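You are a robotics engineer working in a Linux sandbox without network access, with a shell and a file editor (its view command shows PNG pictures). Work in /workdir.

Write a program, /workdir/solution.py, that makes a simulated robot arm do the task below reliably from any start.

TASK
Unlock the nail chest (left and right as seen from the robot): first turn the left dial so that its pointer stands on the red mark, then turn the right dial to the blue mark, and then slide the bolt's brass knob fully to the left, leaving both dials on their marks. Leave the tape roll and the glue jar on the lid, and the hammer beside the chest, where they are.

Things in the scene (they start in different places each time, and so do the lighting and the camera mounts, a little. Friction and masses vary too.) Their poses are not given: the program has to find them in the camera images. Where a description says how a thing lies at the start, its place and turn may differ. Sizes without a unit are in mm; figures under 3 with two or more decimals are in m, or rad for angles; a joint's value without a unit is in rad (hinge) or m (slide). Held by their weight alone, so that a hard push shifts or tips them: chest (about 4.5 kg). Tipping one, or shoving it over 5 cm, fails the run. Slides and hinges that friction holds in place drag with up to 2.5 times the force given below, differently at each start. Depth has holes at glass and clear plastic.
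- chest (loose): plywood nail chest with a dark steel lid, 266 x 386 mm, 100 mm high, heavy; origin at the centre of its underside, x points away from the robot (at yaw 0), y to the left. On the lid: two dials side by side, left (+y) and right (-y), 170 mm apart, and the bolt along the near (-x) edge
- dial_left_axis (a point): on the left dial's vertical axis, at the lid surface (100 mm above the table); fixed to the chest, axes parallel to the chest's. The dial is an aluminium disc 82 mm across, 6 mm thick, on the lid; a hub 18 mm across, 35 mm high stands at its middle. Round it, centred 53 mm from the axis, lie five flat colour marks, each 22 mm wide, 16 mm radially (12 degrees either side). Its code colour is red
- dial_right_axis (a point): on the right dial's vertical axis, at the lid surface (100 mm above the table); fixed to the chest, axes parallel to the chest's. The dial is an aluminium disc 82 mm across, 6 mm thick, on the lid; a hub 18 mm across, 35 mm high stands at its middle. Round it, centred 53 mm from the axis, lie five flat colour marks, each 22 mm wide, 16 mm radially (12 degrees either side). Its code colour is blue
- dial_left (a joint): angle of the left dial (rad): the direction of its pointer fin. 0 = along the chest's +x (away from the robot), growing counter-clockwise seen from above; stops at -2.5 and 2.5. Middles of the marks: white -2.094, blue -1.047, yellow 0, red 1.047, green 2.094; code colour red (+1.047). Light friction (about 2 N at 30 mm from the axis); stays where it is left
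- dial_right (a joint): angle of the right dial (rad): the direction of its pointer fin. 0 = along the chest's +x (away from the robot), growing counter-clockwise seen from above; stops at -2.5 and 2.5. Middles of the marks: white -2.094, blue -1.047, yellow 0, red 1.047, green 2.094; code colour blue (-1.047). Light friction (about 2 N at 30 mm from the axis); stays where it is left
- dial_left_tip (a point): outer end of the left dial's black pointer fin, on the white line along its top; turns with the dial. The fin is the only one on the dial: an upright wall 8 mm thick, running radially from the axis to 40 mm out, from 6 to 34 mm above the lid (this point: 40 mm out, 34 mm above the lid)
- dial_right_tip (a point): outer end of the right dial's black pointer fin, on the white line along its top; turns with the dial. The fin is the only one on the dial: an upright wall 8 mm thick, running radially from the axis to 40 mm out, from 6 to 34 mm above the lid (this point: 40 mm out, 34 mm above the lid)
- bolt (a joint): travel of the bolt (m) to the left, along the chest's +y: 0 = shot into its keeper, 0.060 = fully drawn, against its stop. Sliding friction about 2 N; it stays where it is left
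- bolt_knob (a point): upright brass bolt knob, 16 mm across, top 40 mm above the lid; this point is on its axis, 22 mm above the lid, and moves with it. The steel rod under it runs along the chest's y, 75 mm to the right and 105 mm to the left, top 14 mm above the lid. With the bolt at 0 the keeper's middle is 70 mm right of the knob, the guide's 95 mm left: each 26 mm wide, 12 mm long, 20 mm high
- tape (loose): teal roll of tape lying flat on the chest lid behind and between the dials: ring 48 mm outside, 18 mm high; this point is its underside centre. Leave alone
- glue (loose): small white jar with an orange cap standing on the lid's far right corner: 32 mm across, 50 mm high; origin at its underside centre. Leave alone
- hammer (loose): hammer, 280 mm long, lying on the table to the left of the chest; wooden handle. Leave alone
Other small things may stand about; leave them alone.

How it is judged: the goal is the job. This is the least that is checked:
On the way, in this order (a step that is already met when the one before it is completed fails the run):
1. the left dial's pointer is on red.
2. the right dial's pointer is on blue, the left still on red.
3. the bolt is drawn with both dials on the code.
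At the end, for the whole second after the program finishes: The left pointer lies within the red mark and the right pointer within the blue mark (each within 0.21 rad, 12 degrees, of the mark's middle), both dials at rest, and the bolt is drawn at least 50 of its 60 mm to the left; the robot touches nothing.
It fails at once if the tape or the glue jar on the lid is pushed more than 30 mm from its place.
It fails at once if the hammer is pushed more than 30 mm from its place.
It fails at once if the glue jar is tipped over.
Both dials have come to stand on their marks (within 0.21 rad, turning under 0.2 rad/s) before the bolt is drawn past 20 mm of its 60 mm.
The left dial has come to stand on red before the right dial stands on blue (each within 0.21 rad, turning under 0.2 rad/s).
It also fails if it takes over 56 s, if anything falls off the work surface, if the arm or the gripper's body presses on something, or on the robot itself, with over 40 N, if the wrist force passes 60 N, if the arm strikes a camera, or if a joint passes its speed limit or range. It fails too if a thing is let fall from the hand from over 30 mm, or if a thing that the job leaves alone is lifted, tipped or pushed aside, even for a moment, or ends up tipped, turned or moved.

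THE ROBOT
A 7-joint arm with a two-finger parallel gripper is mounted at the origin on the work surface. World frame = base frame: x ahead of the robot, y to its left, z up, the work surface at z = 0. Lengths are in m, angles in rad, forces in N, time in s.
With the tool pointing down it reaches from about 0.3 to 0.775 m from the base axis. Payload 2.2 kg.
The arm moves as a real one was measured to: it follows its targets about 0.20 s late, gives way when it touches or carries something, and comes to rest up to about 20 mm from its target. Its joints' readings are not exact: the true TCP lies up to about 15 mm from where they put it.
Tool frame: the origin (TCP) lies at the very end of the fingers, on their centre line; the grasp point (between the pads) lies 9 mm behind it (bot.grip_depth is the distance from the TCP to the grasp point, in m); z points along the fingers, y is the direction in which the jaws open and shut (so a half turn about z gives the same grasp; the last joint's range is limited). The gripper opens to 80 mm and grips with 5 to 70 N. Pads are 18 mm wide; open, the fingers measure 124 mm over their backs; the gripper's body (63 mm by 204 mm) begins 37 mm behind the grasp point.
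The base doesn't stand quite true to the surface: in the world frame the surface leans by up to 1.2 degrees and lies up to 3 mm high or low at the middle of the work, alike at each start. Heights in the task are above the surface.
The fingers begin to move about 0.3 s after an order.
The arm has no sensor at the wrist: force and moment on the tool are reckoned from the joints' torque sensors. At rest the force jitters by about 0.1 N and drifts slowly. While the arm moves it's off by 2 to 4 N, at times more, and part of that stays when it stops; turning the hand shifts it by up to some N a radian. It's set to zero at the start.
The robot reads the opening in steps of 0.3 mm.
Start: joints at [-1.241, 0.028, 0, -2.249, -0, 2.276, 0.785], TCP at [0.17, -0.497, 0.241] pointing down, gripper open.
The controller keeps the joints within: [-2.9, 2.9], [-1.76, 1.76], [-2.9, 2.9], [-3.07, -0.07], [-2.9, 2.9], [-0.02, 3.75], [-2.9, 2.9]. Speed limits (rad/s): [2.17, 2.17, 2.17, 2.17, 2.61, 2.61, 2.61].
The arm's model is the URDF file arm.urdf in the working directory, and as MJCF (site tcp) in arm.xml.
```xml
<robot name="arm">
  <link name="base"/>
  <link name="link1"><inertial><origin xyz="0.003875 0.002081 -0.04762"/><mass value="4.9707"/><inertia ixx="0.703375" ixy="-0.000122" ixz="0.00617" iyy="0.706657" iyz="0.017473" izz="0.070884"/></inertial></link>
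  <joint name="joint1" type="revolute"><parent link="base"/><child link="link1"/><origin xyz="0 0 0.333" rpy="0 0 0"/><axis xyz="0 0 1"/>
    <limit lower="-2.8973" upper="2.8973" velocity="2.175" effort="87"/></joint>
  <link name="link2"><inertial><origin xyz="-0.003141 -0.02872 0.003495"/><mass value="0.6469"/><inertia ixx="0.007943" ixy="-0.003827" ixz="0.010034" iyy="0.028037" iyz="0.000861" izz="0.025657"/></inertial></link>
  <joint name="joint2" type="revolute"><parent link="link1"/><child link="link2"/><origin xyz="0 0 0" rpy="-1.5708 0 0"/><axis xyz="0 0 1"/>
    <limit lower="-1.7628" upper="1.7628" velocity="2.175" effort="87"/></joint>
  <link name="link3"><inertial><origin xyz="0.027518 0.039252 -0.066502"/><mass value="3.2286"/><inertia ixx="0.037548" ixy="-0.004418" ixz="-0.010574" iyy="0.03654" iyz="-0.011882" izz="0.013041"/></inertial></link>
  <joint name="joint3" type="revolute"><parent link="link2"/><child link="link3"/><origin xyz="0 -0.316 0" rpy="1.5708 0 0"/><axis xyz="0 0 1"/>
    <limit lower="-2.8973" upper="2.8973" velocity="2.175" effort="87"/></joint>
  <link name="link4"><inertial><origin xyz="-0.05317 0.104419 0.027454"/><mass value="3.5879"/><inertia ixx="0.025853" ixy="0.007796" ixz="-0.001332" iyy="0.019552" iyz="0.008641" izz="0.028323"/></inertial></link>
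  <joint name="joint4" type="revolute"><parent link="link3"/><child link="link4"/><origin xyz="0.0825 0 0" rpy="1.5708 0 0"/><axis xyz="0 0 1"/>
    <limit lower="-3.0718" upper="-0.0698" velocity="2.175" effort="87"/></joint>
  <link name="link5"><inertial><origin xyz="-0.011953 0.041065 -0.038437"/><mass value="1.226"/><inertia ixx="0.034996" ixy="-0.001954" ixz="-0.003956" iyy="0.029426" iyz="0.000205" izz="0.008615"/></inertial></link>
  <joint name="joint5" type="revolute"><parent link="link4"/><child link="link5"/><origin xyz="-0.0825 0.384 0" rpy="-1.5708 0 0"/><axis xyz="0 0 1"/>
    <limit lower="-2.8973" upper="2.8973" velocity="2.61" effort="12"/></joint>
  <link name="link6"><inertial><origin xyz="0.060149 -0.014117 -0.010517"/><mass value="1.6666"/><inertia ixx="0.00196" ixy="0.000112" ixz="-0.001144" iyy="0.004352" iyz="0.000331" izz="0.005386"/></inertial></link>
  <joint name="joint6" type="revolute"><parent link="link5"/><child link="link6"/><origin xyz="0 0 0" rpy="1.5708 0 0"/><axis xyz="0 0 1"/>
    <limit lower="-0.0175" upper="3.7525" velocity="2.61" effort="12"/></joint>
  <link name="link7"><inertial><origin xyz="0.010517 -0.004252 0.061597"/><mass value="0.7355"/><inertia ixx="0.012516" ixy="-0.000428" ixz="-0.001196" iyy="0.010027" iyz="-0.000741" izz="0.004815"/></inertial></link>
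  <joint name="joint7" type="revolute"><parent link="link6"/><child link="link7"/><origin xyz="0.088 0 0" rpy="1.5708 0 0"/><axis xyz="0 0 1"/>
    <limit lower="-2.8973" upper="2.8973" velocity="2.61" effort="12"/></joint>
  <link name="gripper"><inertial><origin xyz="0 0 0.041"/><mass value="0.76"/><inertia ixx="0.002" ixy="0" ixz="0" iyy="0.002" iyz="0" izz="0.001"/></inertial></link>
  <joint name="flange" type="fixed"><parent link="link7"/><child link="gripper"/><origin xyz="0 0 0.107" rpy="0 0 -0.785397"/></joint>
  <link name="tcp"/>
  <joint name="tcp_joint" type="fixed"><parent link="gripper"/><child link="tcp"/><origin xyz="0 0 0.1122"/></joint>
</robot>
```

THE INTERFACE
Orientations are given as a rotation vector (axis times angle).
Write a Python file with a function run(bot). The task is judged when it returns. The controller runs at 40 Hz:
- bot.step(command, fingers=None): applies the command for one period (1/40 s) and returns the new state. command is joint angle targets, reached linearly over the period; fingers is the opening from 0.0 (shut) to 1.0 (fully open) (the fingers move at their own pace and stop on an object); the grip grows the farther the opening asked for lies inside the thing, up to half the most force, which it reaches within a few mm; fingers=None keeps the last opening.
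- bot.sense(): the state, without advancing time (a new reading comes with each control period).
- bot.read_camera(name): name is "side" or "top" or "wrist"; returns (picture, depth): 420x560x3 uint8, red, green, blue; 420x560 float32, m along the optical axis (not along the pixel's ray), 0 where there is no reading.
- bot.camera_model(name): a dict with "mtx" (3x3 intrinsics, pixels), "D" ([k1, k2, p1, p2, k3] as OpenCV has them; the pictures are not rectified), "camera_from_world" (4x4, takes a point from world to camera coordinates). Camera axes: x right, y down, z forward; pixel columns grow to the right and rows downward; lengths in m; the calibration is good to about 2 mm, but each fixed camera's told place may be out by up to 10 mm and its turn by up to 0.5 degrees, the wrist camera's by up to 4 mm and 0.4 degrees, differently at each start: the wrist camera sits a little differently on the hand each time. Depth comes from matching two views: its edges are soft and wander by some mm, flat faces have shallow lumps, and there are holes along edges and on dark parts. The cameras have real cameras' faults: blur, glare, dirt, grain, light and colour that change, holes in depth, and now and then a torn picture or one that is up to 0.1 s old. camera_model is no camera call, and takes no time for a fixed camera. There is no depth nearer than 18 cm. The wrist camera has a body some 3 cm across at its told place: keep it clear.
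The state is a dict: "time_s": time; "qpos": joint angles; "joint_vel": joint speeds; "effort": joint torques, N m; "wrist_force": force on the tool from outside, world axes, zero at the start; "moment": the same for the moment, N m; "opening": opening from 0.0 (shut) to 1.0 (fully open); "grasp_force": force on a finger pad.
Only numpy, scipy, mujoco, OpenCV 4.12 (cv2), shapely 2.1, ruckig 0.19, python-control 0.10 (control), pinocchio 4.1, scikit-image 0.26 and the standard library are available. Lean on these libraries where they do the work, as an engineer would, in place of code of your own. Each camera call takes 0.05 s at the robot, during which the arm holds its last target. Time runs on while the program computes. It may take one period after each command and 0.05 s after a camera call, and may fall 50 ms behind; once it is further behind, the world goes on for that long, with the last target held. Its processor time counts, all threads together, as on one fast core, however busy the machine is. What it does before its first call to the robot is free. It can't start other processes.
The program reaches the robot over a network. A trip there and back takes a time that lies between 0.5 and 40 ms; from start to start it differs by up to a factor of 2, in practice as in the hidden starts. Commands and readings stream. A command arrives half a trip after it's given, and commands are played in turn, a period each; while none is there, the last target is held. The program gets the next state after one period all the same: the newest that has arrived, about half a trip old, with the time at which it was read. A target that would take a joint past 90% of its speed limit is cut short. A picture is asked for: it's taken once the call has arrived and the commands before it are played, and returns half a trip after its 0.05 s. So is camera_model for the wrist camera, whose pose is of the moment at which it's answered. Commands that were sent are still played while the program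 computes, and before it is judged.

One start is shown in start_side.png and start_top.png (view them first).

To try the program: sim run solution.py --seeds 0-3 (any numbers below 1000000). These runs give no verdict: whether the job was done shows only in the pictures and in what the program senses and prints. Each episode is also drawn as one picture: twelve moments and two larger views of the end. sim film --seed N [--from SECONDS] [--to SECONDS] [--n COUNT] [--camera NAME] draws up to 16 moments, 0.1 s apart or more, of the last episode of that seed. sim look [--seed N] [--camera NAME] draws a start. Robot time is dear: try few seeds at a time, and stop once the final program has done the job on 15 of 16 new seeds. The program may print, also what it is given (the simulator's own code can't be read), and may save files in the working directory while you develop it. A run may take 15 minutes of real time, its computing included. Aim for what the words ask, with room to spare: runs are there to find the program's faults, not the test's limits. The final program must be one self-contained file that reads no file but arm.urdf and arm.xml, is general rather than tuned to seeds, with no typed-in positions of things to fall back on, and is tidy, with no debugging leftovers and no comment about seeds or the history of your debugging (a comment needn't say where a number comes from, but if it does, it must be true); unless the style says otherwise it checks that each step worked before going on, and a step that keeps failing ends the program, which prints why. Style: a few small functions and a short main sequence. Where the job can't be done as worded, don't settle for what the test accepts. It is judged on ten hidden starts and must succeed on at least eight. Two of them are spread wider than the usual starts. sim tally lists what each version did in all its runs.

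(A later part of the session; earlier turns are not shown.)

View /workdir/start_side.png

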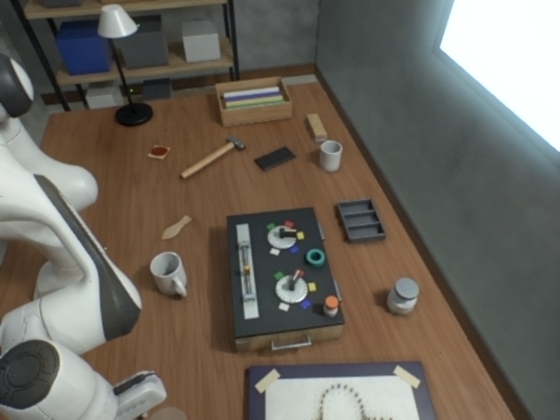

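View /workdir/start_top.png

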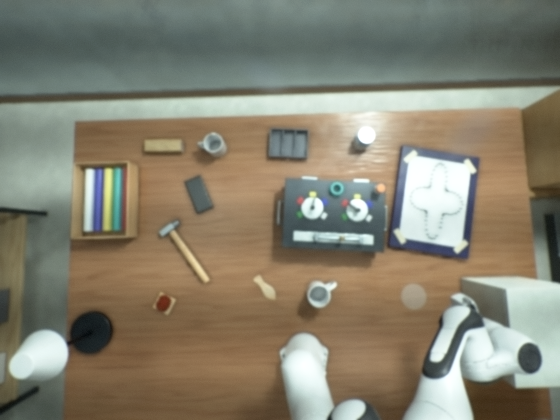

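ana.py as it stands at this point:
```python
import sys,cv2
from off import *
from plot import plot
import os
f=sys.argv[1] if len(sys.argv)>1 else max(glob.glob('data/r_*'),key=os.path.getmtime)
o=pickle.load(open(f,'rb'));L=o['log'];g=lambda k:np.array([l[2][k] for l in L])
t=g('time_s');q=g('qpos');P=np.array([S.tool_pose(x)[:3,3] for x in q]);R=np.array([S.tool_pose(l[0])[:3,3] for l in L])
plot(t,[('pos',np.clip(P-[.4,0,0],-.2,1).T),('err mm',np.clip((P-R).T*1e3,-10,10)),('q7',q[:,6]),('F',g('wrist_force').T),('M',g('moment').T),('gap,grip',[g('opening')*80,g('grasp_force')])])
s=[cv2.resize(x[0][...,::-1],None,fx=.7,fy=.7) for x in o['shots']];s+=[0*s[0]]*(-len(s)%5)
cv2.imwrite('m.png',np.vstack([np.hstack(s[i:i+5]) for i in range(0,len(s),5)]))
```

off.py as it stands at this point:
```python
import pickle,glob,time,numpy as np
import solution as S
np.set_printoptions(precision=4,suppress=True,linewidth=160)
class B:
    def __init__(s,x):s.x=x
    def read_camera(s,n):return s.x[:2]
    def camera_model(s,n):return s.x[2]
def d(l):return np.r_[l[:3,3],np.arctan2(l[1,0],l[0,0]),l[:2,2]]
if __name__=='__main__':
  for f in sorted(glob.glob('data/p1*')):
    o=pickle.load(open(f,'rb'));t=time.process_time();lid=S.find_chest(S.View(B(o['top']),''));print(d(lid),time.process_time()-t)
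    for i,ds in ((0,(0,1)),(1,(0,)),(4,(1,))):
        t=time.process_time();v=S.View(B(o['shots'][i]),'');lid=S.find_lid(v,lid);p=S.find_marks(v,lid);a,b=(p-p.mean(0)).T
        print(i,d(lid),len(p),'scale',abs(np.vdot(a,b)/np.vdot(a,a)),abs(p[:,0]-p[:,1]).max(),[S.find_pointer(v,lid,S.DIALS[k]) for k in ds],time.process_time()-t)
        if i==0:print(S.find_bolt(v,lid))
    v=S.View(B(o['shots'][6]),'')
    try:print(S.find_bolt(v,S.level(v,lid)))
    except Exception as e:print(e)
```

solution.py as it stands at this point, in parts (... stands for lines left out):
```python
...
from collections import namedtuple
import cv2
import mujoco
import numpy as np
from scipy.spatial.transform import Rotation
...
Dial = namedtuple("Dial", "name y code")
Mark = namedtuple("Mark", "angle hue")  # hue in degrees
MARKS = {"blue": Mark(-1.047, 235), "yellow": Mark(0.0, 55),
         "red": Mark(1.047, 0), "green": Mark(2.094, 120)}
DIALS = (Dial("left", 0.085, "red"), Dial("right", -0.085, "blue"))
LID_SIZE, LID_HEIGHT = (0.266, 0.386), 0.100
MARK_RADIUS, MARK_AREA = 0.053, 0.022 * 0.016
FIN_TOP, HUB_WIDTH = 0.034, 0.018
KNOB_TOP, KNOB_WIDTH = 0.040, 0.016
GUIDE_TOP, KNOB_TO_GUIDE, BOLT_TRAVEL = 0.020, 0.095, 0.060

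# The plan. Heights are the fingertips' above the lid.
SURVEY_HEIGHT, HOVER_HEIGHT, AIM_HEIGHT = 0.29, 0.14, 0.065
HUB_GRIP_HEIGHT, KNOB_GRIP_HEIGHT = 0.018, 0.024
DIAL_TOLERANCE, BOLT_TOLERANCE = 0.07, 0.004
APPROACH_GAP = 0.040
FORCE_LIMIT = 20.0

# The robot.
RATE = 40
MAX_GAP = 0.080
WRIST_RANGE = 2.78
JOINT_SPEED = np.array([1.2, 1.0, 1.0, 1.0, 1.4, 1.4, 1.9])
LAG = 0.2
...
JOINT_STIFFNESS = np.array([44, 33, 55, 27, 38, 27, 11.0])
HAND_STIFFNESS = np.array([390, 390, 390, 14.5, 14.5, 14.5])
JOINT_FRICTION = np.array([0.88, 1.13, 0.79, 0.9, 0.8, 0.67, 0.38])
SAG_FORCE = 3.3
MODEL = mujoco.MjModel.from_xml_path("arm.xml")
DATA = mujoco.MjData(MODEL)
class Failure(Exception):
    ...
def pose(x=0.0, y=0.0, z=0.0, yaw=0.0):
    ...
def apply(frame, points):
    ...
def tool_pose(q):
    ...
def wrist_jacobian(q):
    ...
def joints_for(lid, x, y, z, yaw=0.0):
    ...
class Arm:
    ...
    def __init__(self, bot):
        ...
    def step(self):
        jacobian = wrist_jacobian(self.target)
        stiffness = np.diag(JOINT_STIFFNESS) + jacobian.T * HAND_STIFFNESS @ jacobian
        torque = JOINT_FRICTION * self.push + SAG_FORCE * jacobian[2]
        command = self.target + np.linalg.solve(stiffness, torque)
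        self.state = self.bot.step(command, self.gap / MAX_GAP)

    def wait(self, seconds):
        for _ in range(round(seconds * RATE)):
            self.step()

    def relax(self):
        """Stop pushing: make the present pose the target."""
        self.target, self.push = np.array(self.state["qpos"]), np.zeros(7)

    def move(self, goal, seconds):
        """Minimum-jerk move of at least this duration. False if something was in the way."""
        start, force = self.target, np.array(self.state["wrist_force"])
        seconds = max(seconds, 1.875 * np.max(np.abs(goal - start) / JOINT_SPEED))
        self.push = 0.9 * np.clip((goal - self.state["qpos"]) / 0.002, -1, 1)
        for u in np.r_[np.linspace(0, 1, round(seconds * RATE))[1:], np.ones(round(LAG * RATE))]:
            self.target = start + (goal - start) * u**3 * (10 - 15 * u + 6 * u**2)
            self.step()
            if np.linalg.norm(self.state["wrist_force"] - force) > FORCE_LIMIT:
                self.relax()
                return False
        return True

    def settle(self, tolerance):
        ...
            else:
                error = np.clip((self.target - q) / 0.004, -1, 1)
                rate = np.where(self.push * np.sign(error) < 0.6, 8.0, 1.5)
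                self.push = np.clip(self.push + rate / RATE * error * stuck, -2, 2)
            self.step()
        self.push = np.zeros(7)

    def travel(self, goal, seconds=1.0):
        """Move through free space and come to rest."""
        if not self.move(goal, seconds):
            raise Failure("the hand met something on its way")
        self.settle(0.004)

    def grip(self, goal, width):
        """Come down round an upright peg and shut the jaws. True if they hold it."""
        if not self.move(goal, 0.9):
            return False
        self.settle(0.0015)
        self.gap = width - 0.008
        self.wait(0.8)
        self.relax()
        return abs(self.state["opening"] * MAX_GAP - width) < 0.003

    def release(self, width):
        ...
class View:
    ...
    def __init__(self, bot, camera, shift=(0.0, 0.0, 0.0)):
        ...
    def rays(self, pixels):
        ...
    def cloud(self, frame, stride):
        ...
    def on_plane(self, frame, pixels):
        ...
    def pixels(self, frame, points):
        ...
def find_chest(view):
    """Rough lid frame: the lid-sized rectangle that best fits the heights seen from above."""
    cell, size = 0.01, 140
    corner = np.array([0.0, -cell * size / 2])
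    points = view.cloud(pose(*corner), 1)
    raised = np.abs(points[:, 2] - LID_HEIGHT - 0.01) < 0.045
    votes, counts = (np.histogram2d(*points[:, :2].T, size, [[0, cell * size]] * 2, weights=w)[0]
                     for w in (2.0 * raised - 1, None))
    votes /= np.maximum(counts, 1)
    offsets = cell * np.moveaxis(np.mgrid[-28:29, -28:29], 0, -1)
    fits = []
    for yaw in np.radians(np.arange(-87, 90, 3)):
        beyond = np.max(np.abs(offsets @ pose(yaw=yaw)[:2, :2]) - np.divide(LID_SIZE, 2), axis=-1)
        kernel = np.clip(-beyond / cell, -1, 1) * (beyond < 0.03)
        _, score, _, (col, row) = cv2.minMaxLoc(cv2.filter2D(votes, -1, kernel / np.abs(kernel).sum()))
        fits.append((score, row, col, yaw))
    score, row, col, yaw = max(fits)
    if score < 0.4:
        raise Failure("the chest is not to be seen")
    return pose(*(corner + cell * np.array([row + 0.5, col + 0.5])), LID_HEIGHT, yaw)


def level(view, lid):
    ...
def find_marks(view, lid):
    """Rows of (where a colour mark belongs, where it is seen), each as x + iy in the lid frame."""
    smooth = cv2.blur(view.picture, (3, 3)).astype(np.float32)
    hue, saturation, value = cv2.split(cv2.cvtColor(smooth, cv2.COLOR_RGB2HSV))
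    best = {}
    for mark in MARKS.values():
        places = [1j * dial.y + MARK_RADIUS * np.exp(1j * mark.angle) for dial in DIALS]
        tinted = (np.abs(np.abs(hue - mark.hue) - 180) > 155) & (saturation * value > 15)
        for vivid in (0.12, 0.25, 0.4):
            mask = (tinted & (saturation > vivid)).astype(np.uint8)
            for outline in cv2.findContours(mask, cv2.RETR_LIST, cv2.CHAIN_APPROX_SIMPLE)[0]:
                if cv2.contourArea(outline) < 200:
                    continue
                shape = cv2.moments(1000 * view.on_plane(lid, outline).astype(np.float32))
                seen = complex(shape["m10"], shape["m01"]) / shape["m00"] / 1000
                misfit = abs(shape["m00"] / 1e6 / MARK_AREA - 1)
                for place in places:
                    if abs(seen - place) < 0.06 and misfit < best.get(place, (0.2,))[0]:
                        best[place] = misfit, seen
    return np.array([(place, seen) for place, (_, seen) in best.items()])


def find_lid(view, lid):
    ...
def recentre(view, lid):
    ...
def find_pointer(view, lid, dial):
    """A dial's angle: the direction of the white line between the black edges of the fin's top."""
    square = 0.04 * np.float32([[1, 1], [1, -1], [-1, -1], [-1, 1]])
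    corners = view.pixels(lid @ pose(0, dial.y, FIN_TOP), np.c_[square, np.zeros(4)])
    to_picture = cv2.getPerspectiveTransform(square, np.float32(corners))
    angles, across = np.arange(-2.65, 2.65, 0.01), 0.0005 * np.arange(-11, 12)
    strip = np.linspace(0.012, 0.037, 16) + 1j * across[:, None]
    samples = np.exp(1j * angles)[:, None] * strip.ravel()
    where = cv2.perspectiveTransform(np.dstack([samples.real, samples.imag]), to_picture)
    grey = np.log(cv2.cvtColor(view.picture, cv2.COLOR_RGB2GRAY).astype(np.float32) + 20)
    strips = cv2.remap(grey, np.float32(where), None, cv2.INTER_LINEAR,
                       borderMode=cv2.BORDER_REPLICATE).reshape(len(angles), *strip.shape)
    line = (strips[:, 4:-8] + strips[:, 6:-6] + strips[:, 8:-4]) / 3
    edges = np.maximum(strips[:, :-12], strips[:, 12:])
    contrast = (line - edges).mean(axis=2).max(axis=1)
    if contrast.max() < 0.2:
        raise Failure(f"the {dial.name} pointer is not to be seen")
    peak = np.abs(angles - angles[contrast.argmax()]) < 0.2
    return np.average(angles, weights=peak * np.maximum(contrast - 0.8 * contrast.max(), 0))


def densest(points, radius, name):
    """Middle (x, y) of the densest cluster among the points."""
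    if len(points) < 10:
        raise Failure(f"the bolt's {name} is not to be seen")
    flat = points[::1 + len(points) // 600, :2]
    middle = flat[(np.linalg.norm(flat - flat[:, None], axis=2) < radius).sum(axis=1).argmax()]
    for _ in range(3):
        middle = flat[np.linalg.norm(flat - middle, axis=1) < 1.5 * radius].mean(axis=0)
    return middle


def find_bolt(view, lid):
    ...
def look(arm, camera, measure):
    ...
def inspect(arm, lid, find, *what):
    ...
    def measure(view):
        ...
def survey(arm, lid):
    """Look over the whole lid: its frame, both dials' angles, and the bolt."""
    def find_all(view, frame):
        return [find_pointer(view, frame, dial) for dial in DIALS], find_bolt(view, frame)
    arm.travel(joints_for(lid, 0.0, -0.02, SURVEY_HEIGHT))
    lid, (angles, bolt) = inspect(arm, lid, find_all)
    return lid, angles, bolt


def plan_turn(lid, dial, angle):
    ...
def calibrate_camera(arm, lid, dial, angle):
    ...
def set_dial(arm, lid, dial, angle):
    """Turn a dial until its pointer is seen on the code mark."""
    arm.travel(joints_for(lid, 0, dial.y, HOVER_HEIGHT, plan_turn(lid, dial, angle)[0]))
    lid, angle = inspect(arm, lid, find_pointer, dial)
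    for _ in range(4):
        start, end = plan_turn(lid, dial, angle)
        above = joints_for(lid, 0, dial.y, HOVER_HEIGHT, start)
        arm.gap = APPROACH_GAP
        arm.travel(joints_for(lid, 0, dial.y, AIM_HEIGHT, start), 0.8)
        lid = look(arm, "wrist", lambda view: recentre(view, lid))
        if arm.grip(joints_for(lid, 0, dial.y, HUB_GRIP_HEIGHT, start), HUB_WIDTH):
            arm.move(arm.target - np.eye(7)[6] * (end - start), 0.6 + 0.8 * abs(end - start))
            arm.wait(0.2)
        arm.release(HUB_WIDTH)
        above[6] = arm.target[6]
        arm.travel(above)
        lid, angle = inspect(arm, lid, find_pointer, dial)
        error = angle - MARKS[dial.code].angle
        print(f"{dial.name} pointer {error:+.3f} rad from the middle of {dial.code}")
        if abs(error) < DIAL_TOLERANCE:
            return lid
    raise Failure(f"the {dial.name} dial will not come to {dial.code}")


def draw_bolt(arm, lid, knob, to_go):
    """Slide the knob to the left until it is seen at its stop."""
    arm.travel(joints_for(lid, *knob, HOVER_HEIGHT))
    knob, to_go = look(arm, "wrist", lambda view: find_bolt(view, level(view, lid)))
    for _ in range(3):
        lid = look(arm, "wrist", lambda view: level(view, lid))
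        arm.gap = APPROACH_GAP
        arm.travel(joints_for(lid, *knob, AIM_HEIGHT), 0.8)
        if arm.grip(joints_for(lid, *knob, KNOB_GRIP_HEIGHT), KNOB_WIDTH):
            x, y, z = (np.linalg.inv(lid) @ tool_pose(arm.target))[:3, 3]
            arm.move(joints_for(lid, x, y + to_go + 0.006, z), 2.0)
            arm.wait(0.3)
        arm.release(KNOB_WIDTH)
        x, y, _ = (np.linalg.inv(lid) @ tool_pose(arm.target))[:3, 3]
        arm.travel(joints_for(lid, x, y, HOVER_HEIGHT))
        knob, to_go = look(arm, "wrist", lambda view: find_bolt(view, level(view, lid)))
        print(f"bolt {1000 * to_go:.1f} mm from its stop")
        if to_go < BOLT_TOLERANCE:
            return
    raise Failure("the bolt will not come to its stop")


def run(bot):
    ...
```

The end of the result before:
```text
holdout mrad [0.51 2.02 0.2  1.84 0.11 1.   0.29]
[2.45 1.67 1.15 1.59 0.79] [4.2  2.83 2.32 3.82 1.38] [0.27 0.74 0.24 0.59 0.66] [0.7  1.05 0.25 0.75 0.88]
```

```bash
cd /workdir; python3 - <<'E'
s=open('solution.py').read()
def rep(a,b):
    global s
    assert a in s,a
    s=s.replace(a,b)
rep("LAG = 0.2\n","JOINT_ACCELERATION = np.array([1.8, 1.5, 1.5, 1.5, 2.0, 2.0, 7.0])\nLAG = 0.2\n")
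rep("def move(self, goal, seconds):","def move(self, goal, seconds=0.1):")
rep("        seconds = max(seconds, 1.875 * np.max(np.abs(goal - start) / JOINT_SPEED))\n","""        way = np.abs(goal - start)
        seconds = max(seconds, *1.875 * way / JOINT_SPEED, *np.sqrt(5.8 * way / JOINT_ACCELERATION))
""")
rep("def travel(self, goal, seconds=1.0):","def travel(self, goal, tolerance=0.008):")
rep("self.move(goal, seconds):","self.move(goal):")
rep("self.settle(0.004)","self.settle(tolerance)")
rep("start), 0.8)","start), 0.003)")
rep("AIM_HEIGHT), 0.8)","AIM_HEIGHT), 0.003)")
rep("""        self.gap = width - 0.008
        self.wait(0.8)
""","""        for self.gap in np.linspace(width + 0.012, width - 0.008, RATE // 2):
            self.step()
        self.wait(0.4)
""")
rep("APPROACH_GAP = 0.040","APPROACH_GAP = 0.038")
a=s.index("def draw_bolt")
s=s[:a]+'''def draw_bolt(arm, lid, knob):
    """Slide the knob to the left until it is seen at its stop."""
    def measure(view):
        levelled = level(view, lid)
        return levelled, *find_bolt(view, levelled)
    arm.travel(joints_for(lid, *knob, HOVER_HEIGHT))
    lid, knob, to_go = look(arm, "wrist", measure)
    for _ in range(3):
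        arm.gap = APPROACH_GAP
        arm.travel(joints_for(lid, *knob, AIM_HEIGHT), 0.003)
        if arm.grip(joints_for(lid, *knob, KNOB_GRIP_HEIGHT), KNOB_WIDTH):
            x, y, z = arm.place_in(lid)
            arm.move(joints_for(lid, x, y + to_go + BOLT_OVERTRAVEL, z), 1.6)
            arm.wait(0.3)
        arm.release(KNOB_WIDTH)
        arm.travel(joints_for(lid, *arm.place_in(lid)[:2], HOVER_HEIGHT))
        lid, knob, to_go = look(arm, "wrist", measure)
        print(f"bolt {1000 * to_go:.1f} mm from its stop")
        if to_go < BOLT_TOLERANCE:
            return
    raise Failure("the bolt will not come to its stop")


def confirm_code(arm, lid):
    """Check from above that both pointers still stand on their marks."""
    for dial, angle in zip(DIALS, survey(arm, lid)[1]):
        if abs(angle - MARKS[dial.code].angle) > 1.5 * DIAL_TOLERANCE:
            raise Failure(f"the {dial.name} pointer has left {dial.code}")


def run(bot):
    arm = Arm(bot)
    try:
        lid, angles, knob = survey(arm, look(arm, "top", find_chest))
        calibrate_camera(arm, lid, DIALS[0], angles[0])
        for dial, angle in zip(DIALS, angles):
            lid = set_dial(arm, lid, dial, angle)
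        draw_bolt(arm, lid, knob)
        confirm_code(arm, lid)
        print("The chest is unlocked.")
    except Failure as failure:
        print(f"Stopped: {failure}.")
'''
rep("for dial in DIALS], find_bolt(view, frame)","for dial in DIALS], find_bolt(view, frame)[0]")
rep("""    lid, (angles, bolt) = inspect(arm, lid, find_all)
    return lid, angles, bolt""","""    lid, (angles, knob) = inspect(arm, lid, find_all)
    return lid, angles, knob""")
rep("angles, and the bolt.","angles, and the knob's place.")
rep("APPROACH_GAP = 0.038","BOLT_OVERTRAVEL = 0.008  # the arm gives way as it pushes\nAPPROACH_GAP = 0.038")
rep("DIAL_TOLERANCE, BOLT_TOLERANCE = 0.07, 0.004","DIAL_TOLERANCE, BOLT_TOLERANCE = 0.09, 0.003")
rep("    def wait(self",'''    def place_in(self, frame):
        return (np.linalg.inv(frame) @ tool_pose(self.target))[:3, 3]

    def wait(self''')
open('solution.py','w').write(s)
E
cat solution.py rec_tail.py > rec.py; sim run rec.py --seeds 8; python3 ana.py
```

View /workdir/m.png

View /workdir/p.png

```text
seed 8: ran (39.81 s, 0.26 s of it while the program computed)
  peaks (forces smoothed over 0.04 s; joint_speed as a share of its limit): {'wrist_N': 6.55, 'joint_speed': 0.71}
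  printed:
    left pointer -0.017 rad from the middle of red
    right pointer +0.017 rad from the middle of blue
    bolt 1.8 mm from its stop
    The chest is unlocked.
    data/r_891693.pkl shift [0.0018 0.0011 0.    ] shots 13
seed 8 drawn, picture: /workdir/pics/film_5_8.png
1 run
```

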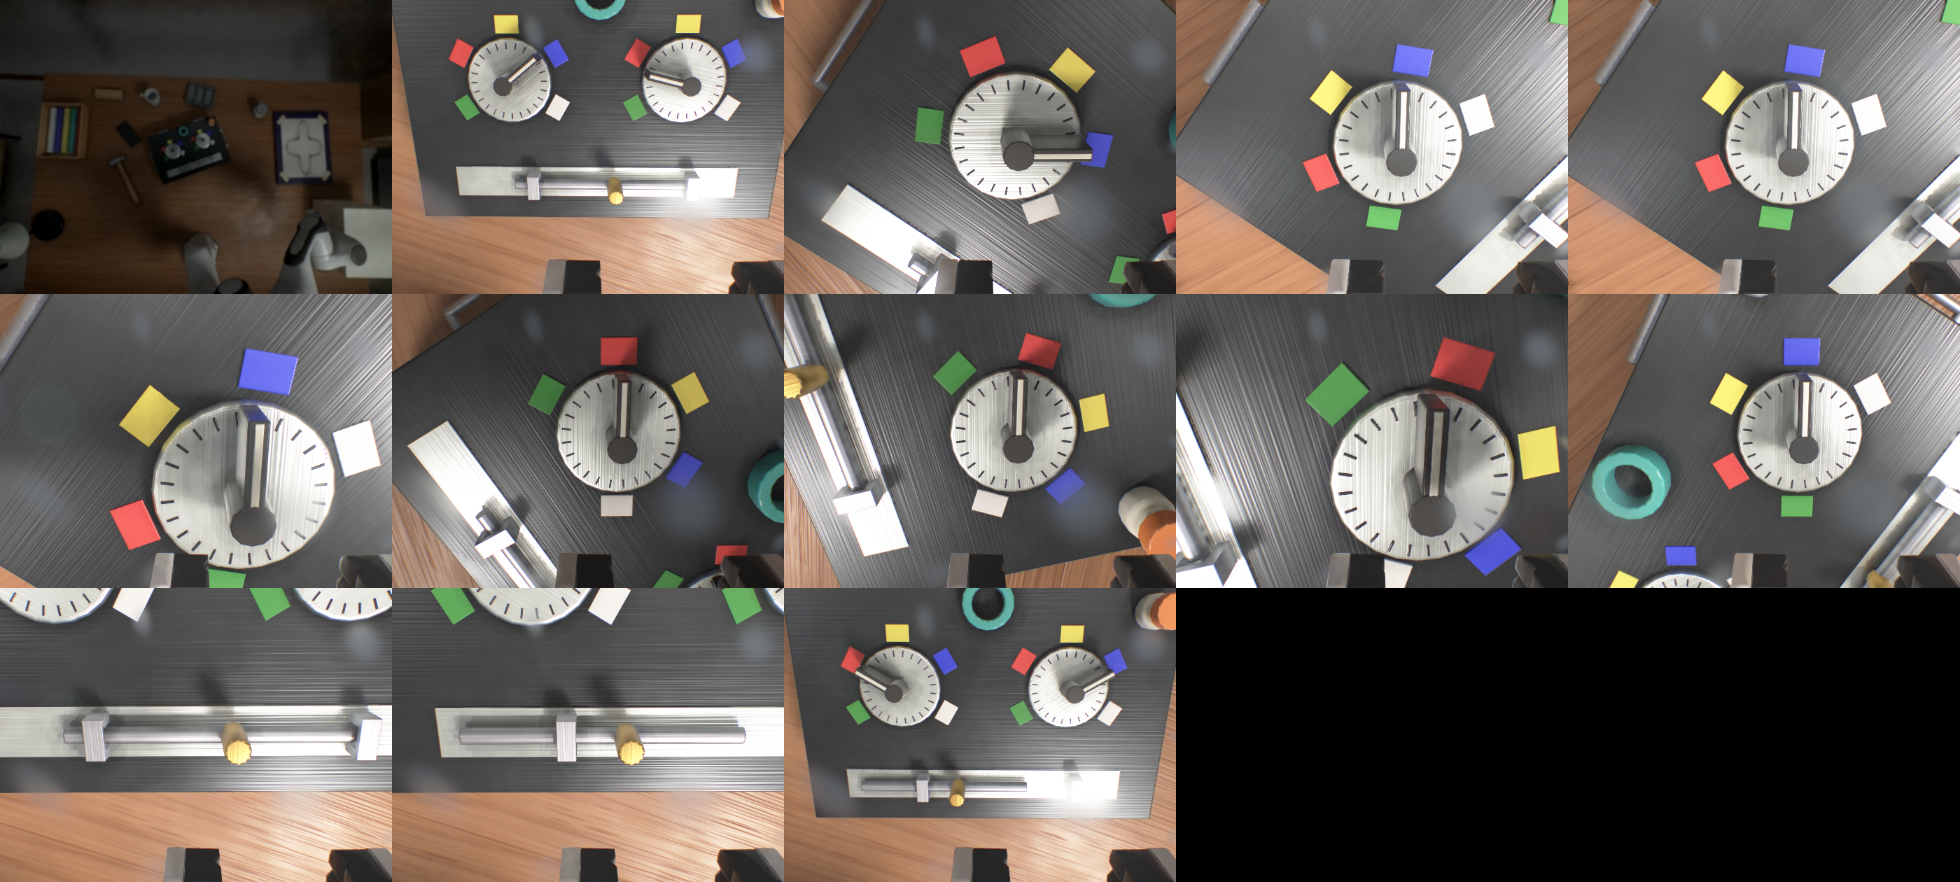

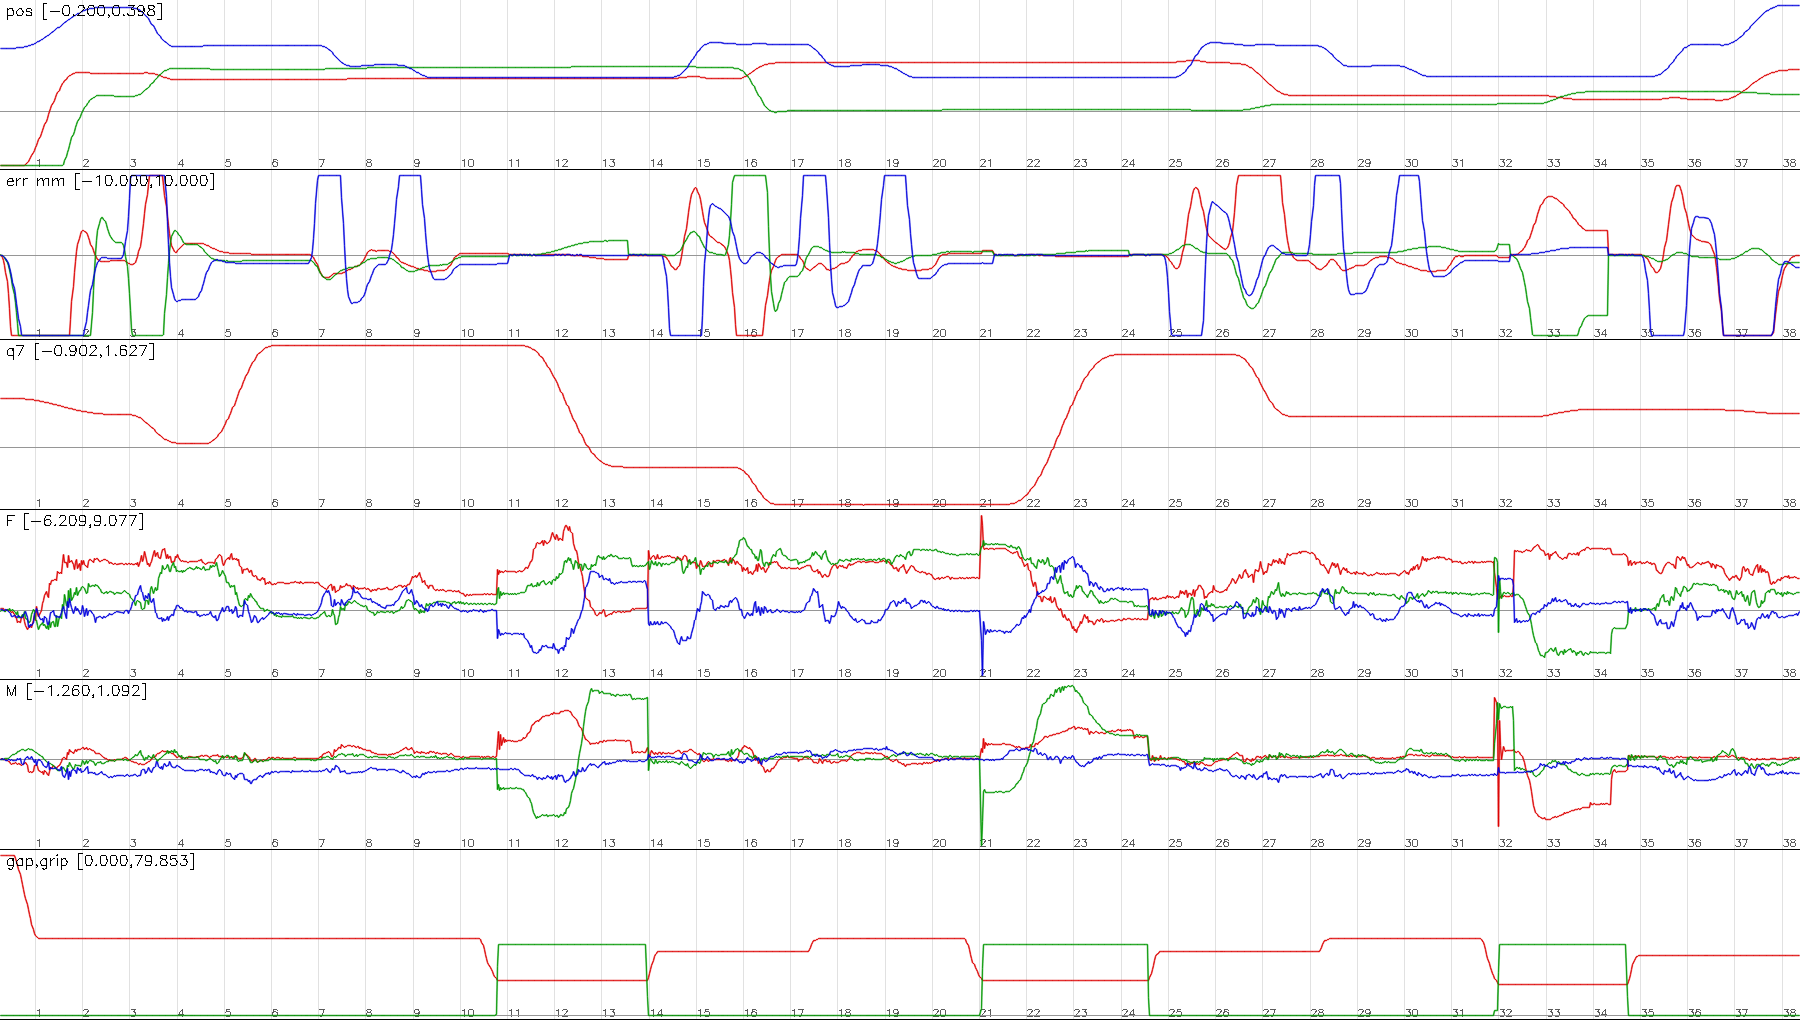

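```bash
cd /workdir; sed -i 's/BOLT_OVERTRAVEL = 0.008 /BOLT_OVERTRAVEL = 0.014 /; s/self.push = 0.9 \* np.clip/self.push = 0.75 * np.clip/' solution.py
cat solution.py rec_tail.py > rec.py; sim run rec.py --seeds 0-4; python3 ana.py
cat > fin.py <<'E'
import glob,os,pickle,cv2,numpy as np,sys
r=[]
for f in sorted(glob.glob('data/r_*'),key=os.path.getmtime)[-int(sys.argv[1]):]:
    s=pickle.load(open(f,'rb'))['shots'];r.append(cv2.resize(np.vstack([s[1][0],s[-2][0],s[-1][0]])[...,::-1],None,fx=.7,fy=.7))
cv2.imwrite('m.png',np.hstack(r))
E
python3 fin.py 5
```

View /workdir/m.png

```text
seed 0: ran (39.19 s, 0.21 s of it while the program computed)
  peaks (forces smoothed over 0.04 s; joint_speed as a share of its limit): {'wrist_N': 7.11, 'joint_speed': 0.71}
  printed:
    left pointer -0.005 rad from the middle of red
    right pointer +0.014 rad from the middle of blue
    bolt -0.4 mm from its stop
    The chest is unlocked.
    data/r_848680.pkl shift [ 0.0033 -0.0004  0.    ] shots 13
seed 1: ran (39.95 s, 0.25 s of it while the program computed)
  peaks (forces smoothed over 0.04 s; joint_speed as a share of its limit): {'wrist_N': 6.45, 'joint_speed': 0.71}
  printed:
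    left pointer -0.024 rad from the middle of red
    right pointer +0.017 rad from the middle of blue
    bolt -0.6 mm from its stop
    The chest is unlocked.
    data/r_794781.pkl shift [0.0025 0.0033 0.    ] shots 13
seed 2: ran (38.68 s, 0.23 s of it while the program computed)
  peaks (forces smoothed over 0.04 s; joint_speed as a share of its limit): {'wrist_N': 6.22, 'joint_speed': 0.71}
  printed:
    left pointer -0.014 rad from the middle of red
    right pointer +0.009 rad from the middle of blue
    bolt -0.5 mm from its stop
    The chest is unlocked.
    data/r_517644.pkl shift [ 0.0038 -0.0006  0.    ] shots 13
seed 3: ran (39.85 s, 0.24 s of it while the program computed)
  peaks (forces smoothed over 0.04 s; joint_speed as a share of its limit): {'wrist_N': 7.16, 'joint_speed': 0.71}
  printed:
    left pointer -0.010 rad from the middle of red
    right pointer +0.016 rad from the middle of blue
    bolt -0.8 mm from its stop
    The chest is unlocked.
    data/r_310563.pkl shift [0.0006 0.0005 0.    ] shots 13
seed 4: ran (38.78 s, 0.28 s of it while the program computed)
  peaks (forces smoothed over 0.04 s; joint_speed as a share of its limit): {'wrist_N': 6.49, 'joint_speed': 0.71}
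  printed:
    left pointer -0.020 rad from the middle of red
    right pointer +0.016 rad from the middle of blue
    bolt -0.4 mm from its stop
    The chest is unlocked.
    data/r_462794.pkl shift [0.0002 0.0005 0.    ] shots 13
seed 0 drawn, picture: /workdir/pics/film_10_0.png
seed 1 drawn, picture: /workdir/pics/film_10_1.png
seed 2 drawn, picture: /workdir/pics/film_10_2.png
seed 3 drawn, picture: /workdir/pics/film_10_3.png
seed 4 drawn, picture: /workdir/pics/film_10_4.png
5 run
```

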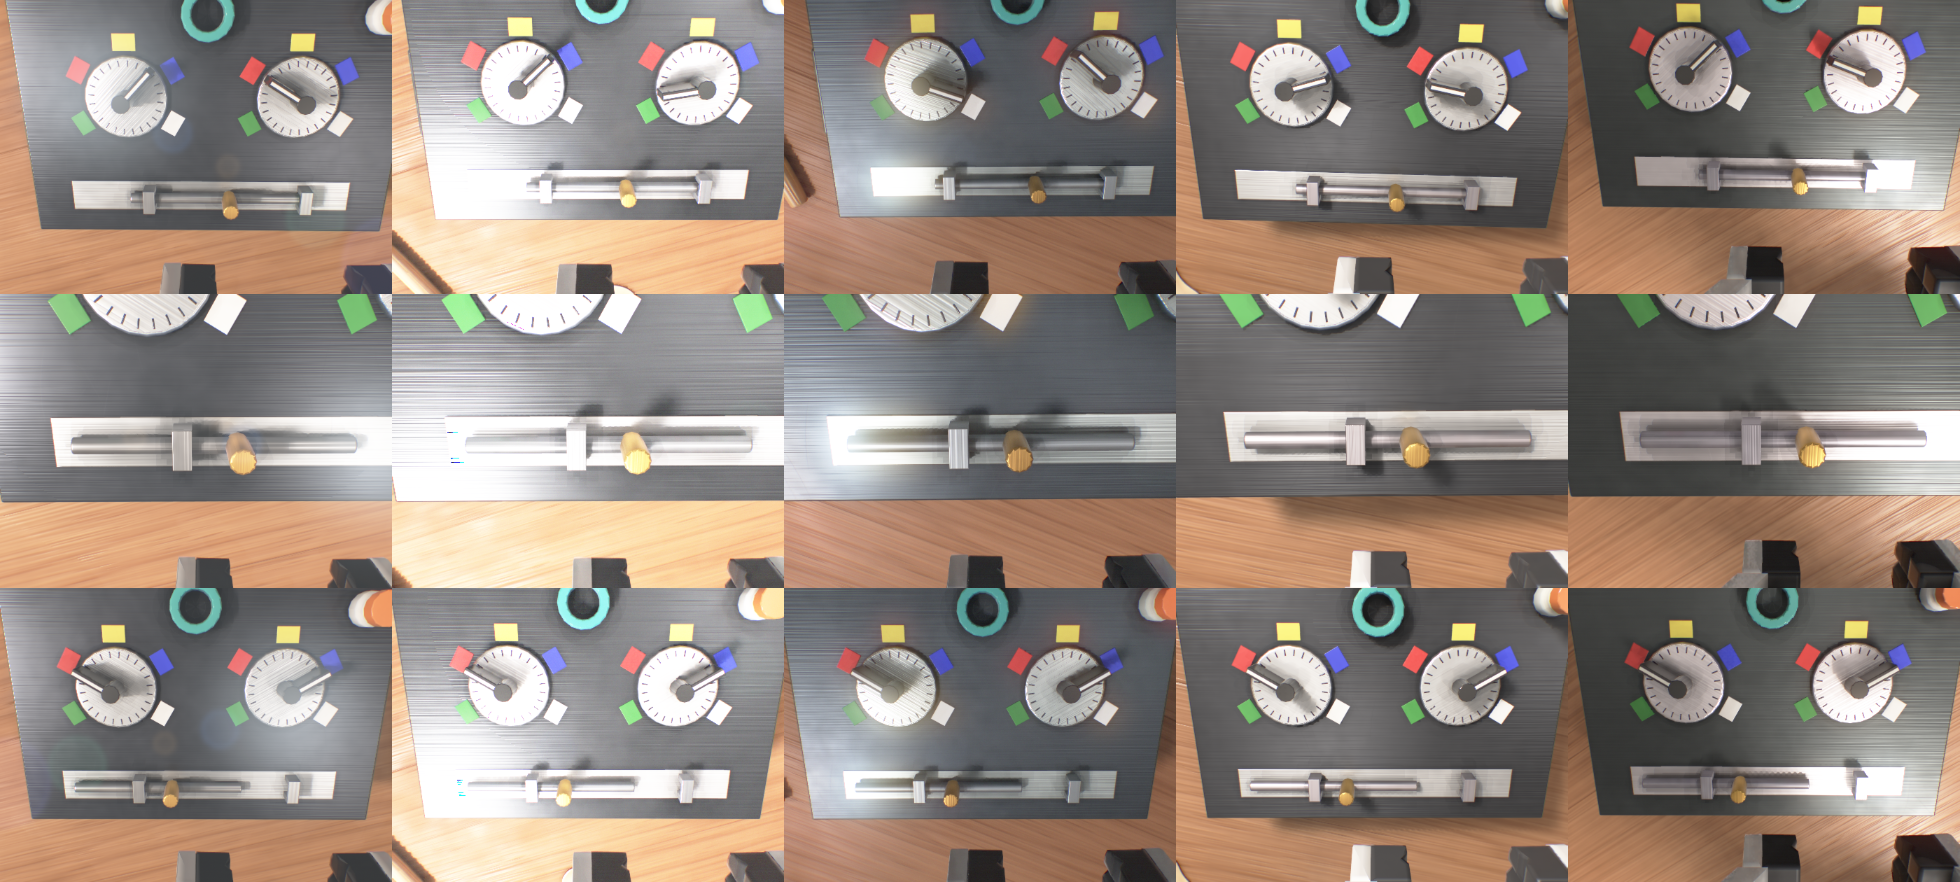

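```bash
cd /workdir; cat > marg.py <<'E'
import glob,os,pickle,sys,types,numpy as np,cv2
from off import B,d
src=open('solution.py').read()
src=src.replace("    peak = np.abs(","    print('c%.2f/%.2f'%(contrast.max(),contrast[abs(angles-angles[contrast.argmax()])>.3].max()),end=' ')\n    peak = np.abs(").replace("    if len(points) < 10:","    print(name,len(points),end=' ')\n    if len(points) < 10:").replace("    if score < 0.4","    print('top %.2f'%score,end=' ')\n    if score < 0.4").replace("    return np.array([(place, seen)","    print('m%d'%len(best),end=' ')\n    return np.array([(place, seen)")
S=types.ModuleType('S');exec(src,S.__dict__);Z=[]
for f in sorted(glob.glob('data/r_*'),key=os.path.getmtime)[-int(sys.argv[1]):]:
    s=pickle.load(open(f,'rb'))['shots']
    if len(s)!=13:print(f,len(s));continue
    V=[S.View(B(x),'',S.tool_pose(x[3]['qpos'])[:3,:3]@x[4]) for x in s];lid=S.find_chest(V[0]);L=[];zz=[]
    for i,ds in enumerate([(),(0,1),(0,),(0,),(0,),None,(0,),(1,),None,(1,),(),(),(0,1)]):
        if i==0:continue
        print('|',end='')
        if ds is None:lid=S.recentre(V[i],lid);continue
        lid=S.find_lid(V[i],lid) if ds else S.level(V[i],lid)
        for k in ds:S.find_pointer(V[i],lid,S.DIALS[k])
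        if i in(1,10,11,12):
            S.find_bolt(V[i],lid);im=V[i].picture[...,::-1].copy();im[V[i].depth==0]=(255,0,255);zz.append(im[200:340])
        if i in(1,12):L.append(d(lid)[:4]-np.r_[S.tool_pose(s[i][3]['qpos'])[:3,:3]@s[i][4],0])
    print('\n   chest',L[0],'moved',L[1]-L[0]);Z.append(np.hstack(zz))
cv2.imwrite('m.png',np.vstack(Z))
E
python3 marg.py 6
```

View /workdir/m.png

View /workdir/pics/film_10_4.png

```text
top 0.90 |m8 c0.77/0.02 c0.73/0.01 knob 92 guide 118 |m4 c0.66/0.03 |m4 c0.59/0.01 |m4 c0.60/0.01 |m3 |m4 c0.84/0.04 |m4 c0.88/0.02 |m4 |m5 c0.74/0.01 |knob 279 guide 417 |knob 271 guide 366 |m8 c0.82/0.02 c0.66/0.02 knob 77 guide 101 
   chest [0.5535 0.0783 0.1105 0.3657] moved [ 0.0003  0.      0.0001 -0.0003]
top 0.90 |m8 c0.45/0.01 c0.81/0.01 knob 85 guide 133 |m6 c0.58/0.01 |m4 c0.55/0.01 |m4 c0.55/0.01 |m3 |m5 c0.84/0.02 |m4 c0.49/0.02 |m4 |m4 c0.83/0.01 |knob 281 guide 429 |knob 271 guide 349 |m8 c0.70/0.01 c0.46/0.01 knob 72 guide 135 
   chest [ 0.6234 -0.0846  0.1092 -0.2732] moved [ 0.0003 -0.0002 -0.0002  0.0018]
top 0.92 |m8 c0.62/0.03 c0.61/0.02 knob 53 guide 93 |m5 c0.48/0.03 |m4 c0.78/0.04 |m4 c0.78/0.04 |m3 |m5 c0.52/0.01 |m4 c0.42/0.02 |m4 |m5 c0.61/0.04 |knob 278 guide 445 |knob 274 guide 321 |m8 c0.31/0.03 c0.57/0.01 knob 37 guide 106 
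   chest [ 0.5742  0.0442  0.1091 -0.3218] moved [-0.0002 -0.     -0.0003 -0.    ]
top 0.93 |m8 c0.61/0.01 c0.83/0.02 knob 100 guide 137 |m4 c0.78/0.01 |m4 c0.51/0.03 |m4 c0.51/0.02 |m4 |m4 c0.72/0.02 |m4 c0.79/0.01 |m4 |m5 c0.80/0.01 |knob 290 guide 390 |knob 290 guide 380 |m8 c0.35/0.03 c0.83/0.01 knob 77 guide 122 
   chest [0.535  0.1576 0.1102 0.4249] moved [-0.0002 -0.0002 -0.0005  0.0002]
top 0.92 |m8 c0.71/0.01 c0.95/0.02 knob 82 guide 122 |m4 c0.91/0.01 |m4 c0.79/0.02 |m4 c0.79/0.02 |m2 |m5 c0.97/0.02 |m4 c0.93/0.02 |m4 |m5 c0.79/0.01 |knob 298 guide 425 |knob 282 guide 364 |m8 c0.79/0.01 c0.86/0.03 knob 91 guide 117 
   chest [ 0.6472 -0.0621  0.1109  0.2336] moved [ 0.0002  0.0001  0.0001 -0.0003]
top 0.94 |m8 c0.77/0.01 c0.71/0.02 knob 88 guide 105 |m6 c0.64/0.02 |m4 c0.72/0.02 |m4 c0.75/0.01 |m3 |m4 c0.90/0.01 |m4 c0.83/0.03 |m4 |m5 c0.71/0.01 |knob 324 guide 434 |knob 289 guide 372 |m8 c0.81/0.01 c0.53/0.01 knob 84 guide 116 
   chest [ 0.5826 -0.0962  0.1062 -0.5936] moved [-0.     -0.0001 -0.0003  0.0005]
```

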